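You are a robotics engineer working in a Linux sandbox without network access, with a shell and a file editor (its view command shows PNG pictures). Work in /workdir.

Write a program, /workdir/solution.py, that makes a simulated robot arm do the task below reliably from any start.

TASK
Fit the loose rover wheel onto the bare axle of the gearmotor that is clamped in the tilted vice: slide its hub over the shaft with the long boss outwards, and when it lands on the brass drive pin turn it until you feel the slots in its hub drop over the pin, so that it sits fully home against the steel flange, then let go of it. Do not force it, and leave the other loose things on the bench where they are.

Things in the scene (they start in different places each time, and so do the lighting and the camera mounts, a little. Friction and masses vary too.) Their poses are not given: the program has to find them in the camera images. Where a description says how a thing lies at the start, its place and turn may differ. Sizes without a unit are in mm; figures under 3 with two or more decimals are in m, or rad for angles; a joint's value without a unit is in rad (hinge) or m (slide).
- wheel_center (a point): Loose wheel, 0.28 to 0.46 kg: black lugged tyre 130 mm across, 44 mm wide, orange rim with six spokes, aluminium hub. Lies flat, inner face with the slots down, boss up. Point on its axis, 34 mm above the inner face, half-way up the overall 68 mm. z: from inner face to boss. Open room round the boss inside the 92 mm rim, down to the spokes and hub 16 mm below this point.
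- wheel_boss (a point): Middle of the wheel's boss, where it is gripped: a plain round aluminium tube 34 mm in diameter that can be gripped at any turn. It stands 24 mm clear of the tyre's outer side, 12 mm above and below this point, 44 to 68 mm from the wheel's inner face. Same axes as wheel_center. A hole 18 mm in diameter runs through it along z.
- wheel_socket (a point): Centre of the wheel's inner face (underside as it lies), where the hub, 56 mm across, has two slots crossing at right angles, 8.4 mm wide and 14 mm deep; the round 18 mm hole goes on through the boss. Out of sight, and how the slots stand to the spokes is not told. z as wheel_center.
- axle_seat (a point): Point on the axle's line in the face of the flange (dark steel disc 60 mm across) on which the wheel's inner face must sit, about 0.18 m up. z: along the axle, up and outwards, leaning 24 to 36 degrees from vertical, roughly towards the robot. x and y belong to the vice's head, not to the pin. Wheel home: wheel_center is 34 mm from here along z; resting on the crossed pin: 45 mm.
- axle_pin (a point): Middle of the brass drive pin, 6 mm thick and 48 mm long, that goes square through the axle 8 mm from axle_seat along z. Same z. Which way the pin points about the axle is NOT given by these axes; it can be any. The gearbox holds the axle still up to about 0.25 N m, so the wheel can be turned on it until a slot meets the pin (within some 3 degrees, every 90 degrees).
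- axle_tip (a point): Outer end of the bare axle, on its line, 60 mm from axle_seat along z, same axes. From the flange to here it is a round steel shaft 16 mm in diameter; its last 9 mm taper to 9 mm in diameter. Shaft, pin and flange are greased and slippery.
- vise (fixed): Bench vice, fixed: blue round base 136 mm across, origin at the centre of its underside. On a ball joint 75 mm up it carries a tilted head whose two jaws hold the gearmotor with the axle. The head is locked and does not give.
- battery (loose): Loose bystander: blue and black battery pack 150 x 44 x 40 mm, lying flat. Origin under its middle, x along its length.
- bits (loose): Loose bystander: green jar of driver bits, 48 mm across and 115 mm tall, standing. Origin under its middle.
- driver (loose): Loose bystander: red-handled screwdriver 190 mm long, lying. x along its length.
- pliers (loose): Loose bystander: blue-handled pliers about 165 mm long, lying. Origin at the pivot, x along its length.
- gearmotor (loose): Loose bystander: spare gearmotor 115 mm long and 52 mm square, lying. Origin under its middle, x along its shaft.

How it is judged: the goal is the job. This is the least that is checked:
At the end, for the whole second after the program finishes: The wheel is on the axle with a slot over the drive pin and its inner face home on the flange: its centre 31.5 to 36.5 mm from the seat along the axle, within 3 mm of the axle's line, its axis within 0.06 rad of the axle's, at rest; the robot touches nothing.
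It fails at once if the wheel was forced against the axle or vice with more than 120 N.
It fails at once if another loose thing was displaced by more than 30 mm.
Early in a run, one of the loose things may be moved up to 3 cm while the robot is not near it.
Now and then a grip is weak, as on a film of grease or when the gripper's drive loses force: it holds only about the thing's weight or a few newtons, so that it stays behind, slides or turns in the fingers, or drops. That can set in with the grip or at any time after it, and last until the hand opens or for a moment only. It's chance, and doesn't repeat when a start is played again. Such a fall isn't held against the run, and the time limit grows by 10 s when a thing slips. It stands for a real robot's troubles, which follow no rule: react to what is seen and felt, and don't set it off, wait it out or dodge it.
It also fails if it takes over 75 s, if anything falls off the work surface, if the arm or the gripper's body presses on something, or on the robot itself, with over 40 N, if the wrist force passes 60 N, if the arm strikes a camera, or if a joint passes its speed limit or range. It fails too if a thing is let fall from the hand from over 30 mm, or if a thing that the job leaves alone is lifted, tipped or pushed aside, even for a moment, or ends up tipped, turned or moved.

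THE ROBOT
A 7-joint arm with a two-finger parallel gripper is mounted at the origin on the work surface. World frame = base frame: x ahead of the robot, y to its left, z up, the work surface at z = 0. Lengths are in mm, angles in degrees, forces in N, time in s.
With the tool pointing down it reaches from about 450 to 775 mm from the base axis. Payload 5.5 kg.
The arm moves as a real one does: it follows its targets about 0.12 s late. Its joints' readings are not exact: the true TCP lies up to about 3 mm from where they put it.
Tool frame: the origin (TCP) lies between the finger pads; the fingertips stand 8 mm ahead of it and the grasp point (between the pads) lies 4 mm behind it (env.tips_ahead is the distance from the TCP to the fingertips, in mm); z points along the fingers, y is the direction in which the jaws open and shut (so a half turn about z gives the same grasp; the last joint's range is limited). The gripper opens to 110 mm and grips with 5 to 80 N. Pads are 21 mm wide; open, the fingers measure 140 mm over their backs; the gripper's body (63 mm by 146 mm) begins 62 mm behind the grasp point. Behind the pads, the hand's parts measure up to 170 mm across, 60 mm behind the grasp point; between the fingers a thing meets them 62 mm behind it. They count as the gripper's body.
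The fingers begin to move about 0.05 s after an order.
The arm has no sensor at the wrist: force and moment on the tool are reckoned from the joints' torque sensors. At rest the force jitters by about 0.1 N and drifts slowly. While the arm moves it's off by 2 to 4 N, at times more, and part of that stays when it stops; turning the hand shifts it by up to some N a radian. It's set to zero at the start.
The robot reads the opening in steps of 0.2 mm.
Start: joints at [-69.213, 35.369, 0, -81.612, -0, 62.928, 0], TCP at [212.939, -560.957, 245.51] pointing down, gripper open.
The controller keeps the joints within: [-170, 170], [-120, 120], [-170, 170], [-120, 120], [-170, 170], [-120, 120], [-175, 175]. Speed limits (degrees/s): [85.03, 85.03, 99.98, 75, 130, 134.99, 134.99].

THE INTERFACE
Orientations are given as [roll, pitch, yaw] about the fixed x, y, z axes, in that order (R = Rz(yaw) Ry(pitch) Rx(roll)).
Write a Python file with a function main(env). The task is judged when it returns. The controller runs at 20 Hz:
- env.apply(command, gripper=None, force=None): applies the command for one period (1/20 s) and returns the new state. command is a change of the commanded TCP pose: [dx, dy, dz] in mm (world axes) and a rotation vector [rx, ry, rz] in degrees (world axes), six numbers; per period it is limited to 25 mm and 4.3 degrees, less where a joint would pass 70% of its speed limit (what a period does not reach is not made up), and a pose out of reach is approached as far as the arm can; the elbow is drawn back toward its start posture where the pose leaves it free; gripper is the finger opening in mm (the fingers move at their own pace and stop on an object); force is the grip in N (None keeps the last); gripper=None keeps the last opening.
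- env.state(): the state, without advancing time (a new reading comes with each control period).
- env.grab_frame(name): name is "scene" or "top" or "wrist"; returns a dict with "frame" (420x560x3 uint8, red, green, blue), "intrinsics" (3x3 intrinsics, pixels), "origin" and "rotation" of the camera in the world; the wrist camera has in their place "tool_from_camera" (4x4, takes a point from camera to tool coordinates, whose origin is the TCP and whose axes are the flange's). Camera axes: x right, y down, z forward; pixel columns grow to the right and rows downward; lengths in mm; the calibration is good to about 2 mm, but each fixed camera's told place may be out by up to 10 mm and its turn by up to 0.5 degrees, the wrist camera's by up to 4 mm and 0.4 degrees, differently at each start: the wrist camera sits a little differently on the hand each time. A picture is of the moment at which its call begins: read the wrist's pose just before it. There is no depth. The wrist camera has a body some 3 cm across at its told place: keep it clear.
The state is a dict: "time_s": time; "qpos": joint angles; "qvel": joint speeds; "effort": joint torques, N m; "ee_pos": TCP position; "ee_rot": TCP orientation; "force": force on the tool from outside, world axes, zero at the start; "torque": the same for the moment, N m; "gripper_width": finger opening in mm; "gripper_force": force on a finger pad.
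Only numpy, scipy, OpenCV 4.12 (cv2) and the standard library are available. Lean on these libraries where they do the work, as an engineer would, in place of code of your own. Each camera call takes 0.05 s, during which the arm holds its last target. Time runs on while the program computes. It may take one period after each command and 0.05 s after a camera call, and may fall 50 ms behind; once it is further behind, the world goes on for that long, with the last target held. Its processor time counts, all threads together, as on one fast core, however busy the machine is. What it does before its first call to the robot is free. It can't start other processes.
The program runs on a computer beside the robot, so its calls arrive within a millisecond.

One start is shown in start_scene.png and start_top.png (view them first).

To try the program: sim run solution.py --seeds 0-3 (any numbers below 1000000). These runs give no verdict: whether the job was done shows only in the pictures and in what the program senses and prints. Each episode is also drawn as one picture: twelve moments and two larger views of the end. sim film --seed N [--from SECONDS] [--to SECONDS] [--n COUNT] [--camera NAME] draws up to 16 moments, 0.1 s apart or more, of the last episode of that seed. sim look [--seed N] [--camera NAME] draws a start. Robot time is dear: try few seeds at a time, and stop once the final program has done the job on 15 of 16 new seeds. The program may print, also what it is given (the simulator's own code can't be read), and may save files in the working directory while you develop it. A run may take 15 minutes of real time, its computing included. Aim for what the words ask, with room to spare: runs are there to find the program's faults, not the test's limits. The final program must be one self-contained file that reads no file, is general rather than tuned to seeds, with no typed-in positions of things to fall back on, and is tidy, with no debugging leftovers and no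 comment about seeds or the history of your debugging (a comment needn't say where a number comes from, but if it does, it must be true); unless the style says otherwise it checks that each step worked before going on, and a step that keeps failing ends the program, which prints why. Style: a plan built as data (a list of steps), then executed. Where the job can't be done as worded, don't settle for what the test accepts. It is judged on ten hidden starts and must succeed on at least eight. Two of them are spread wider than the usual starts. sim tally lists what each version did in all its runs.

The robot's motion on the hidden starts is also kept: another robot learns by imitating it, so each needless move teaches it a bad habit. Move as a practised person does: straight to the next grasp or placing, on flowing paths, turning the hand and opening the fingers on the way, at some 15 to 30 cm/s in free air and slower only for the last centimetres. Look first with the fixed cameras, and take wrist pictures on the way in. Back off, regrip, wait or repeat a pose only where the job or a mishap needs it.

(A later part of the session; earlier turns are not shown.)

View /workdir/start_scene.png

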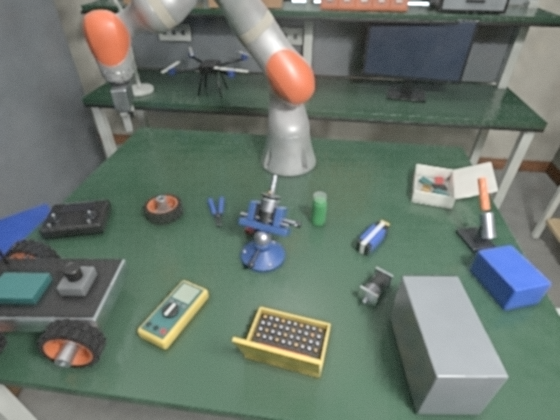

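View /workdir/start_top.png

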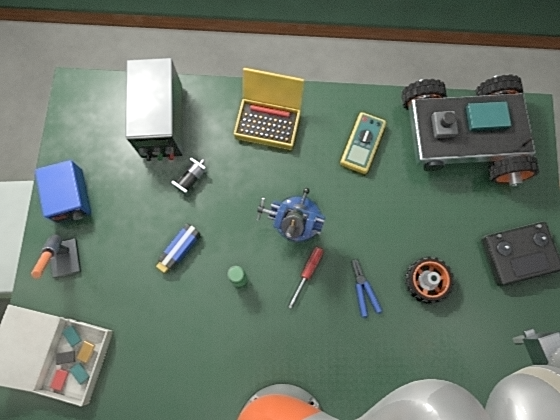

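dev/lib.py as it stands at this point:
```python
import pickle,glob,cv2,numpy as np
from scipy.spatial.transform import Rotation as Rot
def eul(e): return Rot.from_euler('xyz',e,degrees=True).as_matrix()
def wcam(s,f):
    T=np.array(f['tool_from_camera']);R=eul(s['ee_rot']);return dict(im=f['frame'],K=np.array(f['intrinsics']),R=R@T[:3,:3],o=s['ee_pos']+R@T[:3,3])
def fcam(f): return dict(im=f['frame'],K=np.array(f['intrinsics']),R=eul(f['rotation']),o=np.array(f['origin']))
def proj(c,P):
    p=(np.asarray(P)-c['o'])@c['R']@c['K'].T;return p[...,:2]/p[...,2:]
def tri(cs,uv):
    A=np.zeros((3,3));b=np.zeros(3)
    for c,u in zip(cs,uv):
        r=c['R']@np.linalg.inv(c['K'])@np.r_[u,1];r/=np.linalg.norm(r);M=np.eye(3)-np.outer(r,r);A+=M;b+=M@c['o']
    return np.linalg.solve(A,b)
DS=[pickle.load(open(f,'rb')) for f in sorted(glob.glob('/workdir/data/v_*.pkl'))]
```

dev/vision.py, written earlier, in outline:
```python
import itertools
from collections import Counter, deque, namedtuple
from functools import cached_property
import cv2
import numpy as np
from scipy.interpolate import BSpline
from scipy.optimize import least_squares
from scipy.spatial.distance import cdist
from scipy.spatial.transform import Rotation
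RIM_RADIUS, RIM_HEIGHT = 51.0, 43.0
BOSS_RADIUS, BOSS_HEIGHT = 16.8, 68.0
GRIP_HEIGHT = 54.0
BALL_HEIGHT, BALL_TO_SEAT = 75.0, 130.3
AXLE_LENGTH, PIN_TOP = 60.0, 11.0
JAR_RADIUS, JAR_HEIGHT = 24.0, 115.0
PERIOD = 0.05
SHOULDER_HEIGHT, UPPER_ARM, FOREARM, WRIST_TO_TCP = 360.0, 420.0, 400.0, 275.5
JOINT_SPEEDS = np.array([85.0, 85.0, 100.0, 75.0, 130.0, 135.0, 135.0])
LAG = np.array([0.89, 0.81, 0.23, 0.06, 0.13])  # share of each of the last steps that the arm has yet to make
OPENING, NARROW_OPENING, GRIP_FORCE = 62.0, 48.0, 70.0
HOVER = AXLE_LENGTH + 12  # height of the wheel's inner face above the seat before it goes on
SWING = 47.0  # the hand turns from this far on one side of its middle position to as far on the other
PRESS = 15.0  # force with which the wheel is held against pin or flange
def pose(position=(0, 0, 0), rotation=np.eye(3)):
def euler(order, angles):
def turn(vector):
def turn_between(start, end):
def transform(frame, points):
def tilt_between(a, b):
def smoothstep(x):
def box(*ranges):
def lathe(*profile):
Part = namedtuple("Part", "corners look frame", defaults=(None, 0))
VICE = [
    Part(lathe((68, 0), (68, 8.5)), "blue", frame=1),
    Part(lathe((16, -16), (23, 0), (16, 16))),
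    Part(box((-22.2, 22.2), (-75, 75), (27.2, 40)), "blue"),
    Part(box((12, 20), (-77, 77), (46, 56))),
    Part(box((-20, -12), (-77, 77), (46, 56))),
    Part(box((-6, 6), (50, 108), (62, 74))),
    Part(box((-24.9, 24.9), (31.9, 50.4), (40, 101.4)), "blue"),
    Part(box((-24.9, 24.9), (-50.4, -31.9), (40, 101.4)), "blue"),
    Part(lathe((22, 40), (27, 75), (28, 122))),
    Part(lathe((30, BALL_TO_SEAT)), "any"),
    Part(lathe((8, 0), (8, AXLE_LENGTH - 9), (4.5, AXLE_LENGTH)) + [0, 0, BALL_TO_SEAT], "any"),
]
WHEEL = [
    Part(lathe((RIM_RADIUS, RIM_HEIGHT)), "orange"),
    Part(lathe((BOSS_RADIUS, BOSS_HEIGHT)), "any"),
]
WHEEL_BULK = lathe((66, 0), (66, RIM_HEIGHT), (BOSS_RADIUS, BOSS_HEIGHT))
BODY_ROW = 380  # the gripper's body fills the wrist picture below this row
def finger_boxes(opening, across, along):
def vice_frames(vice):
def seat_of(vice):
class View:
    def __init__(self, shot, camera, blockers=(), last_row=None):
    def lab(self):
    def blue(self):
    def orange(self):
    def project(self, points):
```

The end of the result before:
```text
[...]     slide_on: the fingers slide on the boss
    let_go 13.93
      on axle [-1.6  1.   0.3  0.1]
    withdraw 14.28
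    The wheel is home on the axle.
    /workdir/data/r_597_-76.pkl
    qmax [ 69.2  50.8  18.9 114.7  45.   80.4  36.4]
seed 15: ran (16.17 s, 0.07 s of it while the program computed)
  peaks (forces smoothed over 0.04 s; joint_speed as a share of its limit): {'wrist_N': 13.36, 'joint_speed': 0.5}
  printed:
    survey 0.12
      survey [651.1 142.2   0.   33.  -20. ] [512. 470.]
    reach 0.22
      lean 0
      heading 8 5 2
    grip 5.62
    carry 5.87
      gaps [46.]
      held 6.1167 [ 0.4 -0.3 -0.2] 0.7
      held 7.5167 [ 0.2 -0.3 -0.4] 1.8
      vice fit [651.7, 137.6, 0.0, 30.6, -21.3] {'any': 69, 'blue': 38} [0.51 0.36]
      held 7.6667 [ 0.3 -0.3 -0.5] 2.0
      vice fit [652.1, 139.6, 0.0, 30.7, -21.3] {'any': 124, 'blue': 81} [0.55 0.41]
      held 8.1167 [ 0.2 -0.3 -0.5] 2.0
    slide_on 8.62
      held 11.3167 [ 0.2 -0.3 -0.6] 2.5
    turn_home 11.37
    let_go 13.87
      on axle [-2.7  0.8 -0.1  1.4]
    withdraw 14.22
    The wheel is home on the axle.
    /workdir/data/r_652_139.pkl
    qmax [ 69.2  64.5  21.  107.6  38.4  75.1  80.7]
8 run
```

```bash
cd /workdir/dev; python3 - <<'E'
import pickle,cv2,numpy as np
np.set_printoptions(suppress=True,precision=2,linewidth=200,threshold=100000)
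d=pickle.load(open('/workdir/data/r_597_-76.pkl','rb'));print(np.array(d['feel'])[::3])
d=pickle.load(open('/workdir/data/r_621_86.pkl','rb'))
for c,s in d['log']:
    if 2.5<s['time_s']<4.4: print(round(s['time_s'],2),c[:3,3],s['ee_pos'],s['force'],s['gripper_width'],s['gripper_force'])
E
cat > t4.py <<'E'
from lib import *
import vision as V
np.set_printoptions(suppress=True,precision=1,linewidth=200)
T=[(613.6,37,25.6,3.7),(660.5,73.5,33.4,-21.4),(667.4,19.8,28.3,20.6),(696,-57.5,31.6,-19),(641.8,-63.5,25.7,-9.8),(707.4,-21.4,31.4,-19.1),(686.8,155.2,28.1,-12.3),(612.6,54.5,35.3,-6)]
for f,t in zip(sorted(glob.glob('../data/start*')),T):
    d=pickle.load(open(f,'rb'));sc,top=V.fixed_view(d['scene']),V.fixed_view(d['top']);v=V.spot_vice(sc,top);o=[v[[0,1,3,4]]-t]
    for w in(top,sc):
        x=V.match_vice(w,v,10)[1];x,c,s=V.fit_outline([w],V.VICE,V.vice_frames,x,np.array([10,10,.3,4,4]),(4,3,2,2));o.append(x[[0,1,3,4]]-t)
    print(*o)
E
python3 t4.py; sim film --seed 9 --from 4.2 --to 6.6 --n 12 --camera wrist
```

```text
[[  7.93   0.     0.    70.5  -47.    74.91   0.45   0.04  -0.19   0.21  55.42  32.91]
 [  8.08   0.     0.    66.75 -47.    69.42  -0.37   0.13   0.89   0.16  55.42  32.91]
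 [  8.23   0.     0.    64.95 -47.    66.38  -0.28   0.02   0.57   0.17  55.42  32.91]
 [  8.38   0.     0.    63.21 -47.    64.48  -1.1    0.18   2.18   0.1   55.42  32.91]
 [  8.53   0.     0.    61.58 -47.    62.78  -1.03   0.34   2.16   0.09  55.42  32.91]
 [  8.68   0.     0.    59.89 -47.    61.13  -0.68   0.29   2.01   0.1   55.42  32.91]
 [  8.83   0.     0.    58.23 -47.    59.46  -0.99   0.64   1.71   0.08  55.42  32.91]
 [  8.98   0.     0.    56.45 -47.    57.76  -1.45   0.17   0.72   0.05  55.42  32.91]
 [  9.13   0.     0.    54.39 -47.    55.95  -0.35  -0.32   0.88   0.18  55.42  32.91]
 [  9.28   0.     0.    50.33 -47.    53.35  -0.36  -0.52   2.27   0.2   55.42  32.91]
 [  9.43   0.     0.    43.67 -47.    48.32  -0.06  -1.24   1.29   0.23  55.42  32.91]
 [  9.58   0.     0.    36.92 -47.    41.74  -0.64  -0.27   1.33   0.19  55.42  32.91]
 [  9.73   0.     0.    30.17 -47.    35.01  -0.38  -0.08   2.55   0.18  55.42  32.91]
 [  9.88   0.     0.    23.42 -47.    28.26  -0.61  -0.84   0.24   0.18  55.42  32.91]
 [ 10.03   0.     0.    17.18 -47.    21.52  -1.09   0.59   0.01   0.05  55.42  32.91]
 [ 10.18   0.     0.    14.25 -47.    16.35   0.04  -1.21   0.93   0.25  55.42  32.91]
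 [ 10.33   0.     0.    12.82 -47.    13.9   -0.13  -1.34   0.59   0.23  55.42  32.91]
 [ 10.48   0.     0.    11.62 -47.    12.53  -0.57  -1.29   0.82   0.2   55.42  32.91]
 [ 10.63   0.     0.    10.42 -47.    11.33  -0.52  -1.45   3.76   0.23  55.42  32.91]
 [ 10.78   0.     0.    10.46 -47.    10.58  -2.12  -2.06   7.58   0.25  55.42  32.91]
 [ 10.93   0.     0.     9.89 -47.    10.39  -1.45  -1.78   8.77   0.25  55.42  32.91]
 [ 11.08   0.     0.     9.38 -47.     9.9   -2.    -1.66   8.51   0.25  55.42  32.91]
 [ 11.23  -0.    -0.     8.86 -47.     9.38  -2.34  -1.77   8.01   0.16  55.42  32.91]
 [ 11.38  -0.    -0.     8.28 -47.     8.84  -2.06  -1.79   7.37   0.16  55.42  32.91]
 [ 11.53  -0.    -0.     7.64 -47.     8.24  -1.22  -1.71   7.94   0.19  55.42  33.15]
 [ 11.68  -0.    -0.     7.03 -47.     7.63  -0.52  -1.23   7.35   0.18  55.42  33.15]
 [ 11.83  -0.    -0.     6.32 -47.     6.98  -0.61  -1.47   6.53   0.12  55.42  33.15]
 [ 11.98  -0.    -0.     5.47 -47.     6.22  -0.97  -1.32   5.77   0.04  55.42  33.15]
 [ 12.13  -0.    -0.     4.44 -47.     5.3   -0.66  -1.14   3.78   0.03  55.42  33.15]
 [ 12.28  -0.    -0.     3.24 -47.     4.17  -0.48  -1.22   2.19   0.05  55.42  32.91]
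 [ 12.43  -0.    -0.     2.04 -47.     2.97  -0.06  -0.95   2.57   0.07  55.42  32.91]
 [ 12.58  -0.    -0.     0.84 -47.     1.77   0.18  -0.6    1.69   0.1   55.42  32.91]
 [ 12.73  -0.    -0.    -0.36 -47.     0.57  -0.04  -0.41   2.34   0.06  55.42  32.91]
 [ 12.88  -0.    -0.    -1.56 -47.    -0.63  -0.33   0.52   2.85  -0.04  55.42  32.91]
 [ 13.03  -0.    -0.    -2.76 -47.    -1.83  -0.8    0.03   3.09  -0.03  55.42  32.91]
 [ 13.18  -0.    -0.    -3.21 -47.    -3.01  -0.99   2.56   7.2   -0.05  55.42  32.91]
 [ 13.33  -0.    -0.    -3.83 -47.    -3.43  -0.89   2.37   8.39  -0.07  55.42  33.15]
 [ 13.48  -0.    -0.    -4.33 -47.    -3.82  -0.5    1.64   8.5   -0.08  55.42  33.15]
 [ 13.63  -0.    -0.    -4.8  -47.    -4.3   -0.13   0.75   9.28  -0.06  55.42  33.15]
 [ 13.78  -0.    -0.    -5.26 -47.    -4.75   0.26   0.75   8.95  -0.03  55.42  33.15]]
2.51 [ 494.87 -372.53   54.12] [ 494.76 -372.37   62.3 ] [ 3.42 -1.72  0.23] 61.952 0.0
2.56 [ 494.87 -372.52   54.  ] [ 494.7  -372.33   58.11] [ 3.79 -1.65 -0.27] 61.952 0.0
2.61 [ 494.84 -372.5    53.97] [ 494.66 -372.32   55.66] [ 3.77 -2.08  0.61] 61.952 0.0
2.66 [ 494.84 -372.5    53.97] [ 494.7  -372.34   54.57] [ 3.6  -2.33  1.77] 52.998000000000005 0.0
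2.71 [ 494.84 -372.5    53.97] [ 494.75 -372.4    54.16] [ 3.74 -1.96  2.18] 36.058 0.0
2.76 [ 494.84 -372.5    53.97] [ 494.76 -372.38   54.06] [ 1.45 -0.07  8.05] 32.912 70.00926967710257
2.81 [ 494.84 -372.5    53.97] [ 494.76 -372.39   54.06] [1.02 0.12 8.8 ] 32.912 70.00743098615203
2.86 [ 494.85 -372.48   55.77] [ 494.75 -372.39   54.08] [ 2.7  -1.24  2.94] 32.912 70.00126506958622
2.91 [ 494.86 -372.44   59.37] [ 494.71 -372.38   54.61] [ 3.83 -2.34 -2.58] 33.154 32.18074643085856
2.96 [ 494.92 -372.26   64.77] [ 494.65 -372.33   56.44] [ 4.26 -2.08 -1.92] 33.396 21.283538367133588
3.01 [ 495.05 -371.82   71.95] [ 494.67 -372.26   59.94] [ 2.94 -2.36 -2.67] 33.396 20.265354191706137
3.06 [ 495.13 -371.53   76.6 ] [ 494.78 -372.08   65.04] [ 2.77 -3.   -1.05] 33.154 20.14851620348054
3.11 [ 495.2  -371.35   79.65] [ 495.01 -371.93   70.52] [ 4.4  -2.43 -0.63] 33.154 20.13354594062548
3.16 [ 495.24 -371.24   81.63] [ 495.2  -371.74   75.09] [ 4.06 -3.26 -0.09] 32.669999999999995 20.13048295978372
3.21 [ 495.27 -371.16   82.91] [ 495.38 -371.69   78.53] [ 4.09 -3.08  0.47] 19.118 0.0
3.26 [ 495.29 -371.11   83.75] [ 495.4  -371.44   80.83] [ 3.41 -2.95  0.09] 6.776 0.0
3.31 [ 495.29 -371.11   83.75] [ 495.4  -371.3    82.36] [ 3.86 -2.73  0.61] 2.42 0.0
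3.36 [ 495.29 -371.11   83.75] [ 495.4  -371.24   83.2 ] [ 4.15 -2.27  0.65] 11.374 0.0
3.41 [ 495.29 -371.11   83.75] [ 495.4  -371.19   83.57] [ 4.66 -2.51  0.21] 28.314 0.0
3.46 [ 495.29 -371.11   83.75] [ 495.38 -371.16   83.71] [ 4.53 -2.77  0.21] 47.190000000000005 0.0
3.51 [ 495.29 -371.11   83.75] [ 495.38 -371.17   83.76] [ 4.37 -2.73  0.4 ] 56.87 0.0
3.56 [ 495.29 -371.11   83.75] [ 495.36 -371.15   83.78] [ 4.51 -2.84  0.5 ] 60.257999999999996 0.0
3.61 [ 495.29 -371.11   83.75] [ 495.35 -371.14   83.78] [ 4.54 -2.89  0.2 ] 61.468 0.0
3.66 [ 495.29 -371.11   83.75] [ 495.35 -371.14   83.78] [ 4.66 -2.87  0.42] 61.71 0.0
3.81 [ 495.12 -371.11   81.66] [ 495.37 -371.13   83.74] [ 4.8  -2.96  1.24] 61.952 0.0
3.86 [ 494.78 -371.1    77.47] [ 495.36 -371.19   82.98] [ 4.12 -2.89  1.44] 61.952 0.0
3.91 [ 494.27 -371.08   71.19] [ 495.24 -371.23   80.77] [ 3.62 -1.84  2.53] 61.952 0.0
3.96 [ 493.74 -371.07   64.71] [ 494.94 -371.24   76.74] [ 4.14 -1.99  3.26] 61.952 0.0
4.01 [ 493.33 -371.05   59.6 ] [ 494.46 -371.2    71.39] [ 2.78 -2.19  1.43] 61.952 0.0
4.06 [ 493.03 -371.04   55.9 ] [ 493.91 -371.08   65.81] [ 2.73 -2.17 -0.48] 61.952 0.0
4.11 [ 492.87 -371.04   54.  ] [ 493.41 -371.     60.96] [ 2.26 -3.06 -0.26] 61.952 0.0
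4.16 [ 492.86 -371.03   53.98] [ 493.04 -370.92   57.36] [ 2.88 -2.44 -1.15] 61.952 0.0
4.21 [ 492.86 -371.03   53.98] [ 492.82 -370.9    55.34] [ 2.66 -2.18  0.33] 52.998000000000005 0.0
4.26 [ 492.86 -371.03   53.98] [ 492.77 -370.92   54.47] [ 3.81 -2.31  1.79] 36.058 0.0
4.31 [ 492.86 -371.03   53.98] [ 492.76 -370.9    54.33] [-0.26  1.29 15.62] 32.912 70.0144316109504
4.36 [ 492.86 -371.03   53.98] [ 492.77 -370.91   54.32] [-1.03  2.1  16.92] 32.912 70.01332782278723
[-0.2 -5.7 -1.6  0.3] [ 0.  -8.9 -0.8 -1. ] [ 2.4 -1.  -2.9  0.1]
[-8.6 -1.  -0.4  1.4] [ 5.3 -0.6  0.4 -0. ] [-19.5  -0.9  -0.9   0.2]
[-5.1  7.1 -1.3 -0.6] [-12.2  15.5  -1.1   0.8] [ 4.5 -0.2 -1.2  1. ]
[ 1.3  4.9 -1.6  3. ] [ 9.6  3.  -0.3  1.3] [-2.8 10.5 -1.7  1. ]
[-8.6 -3.  -1.7 -0.2] [-7.3 -0.1 -1.1  0.5] [-8.3 -5.4 -0.6 -0.1]
[-16.2  -1.7  -4.4   3.1] [-12.3  -0.7  -0.1  -0. ] [-16.   -3.9   2.    0.8]
[-7.1  1.3 -1.1 -1.7] [-1.6 -0.5  0.2  0.8] [-11.1   5.5  -7.2  -0.8]
[-4.4 -3.4  0.7  0. ] [-3.  -3.1  0.5  0. ] [ 4.2 -2.   7.2  1.2]
picture: /workdir/dev/pics/part_0_9.png
```

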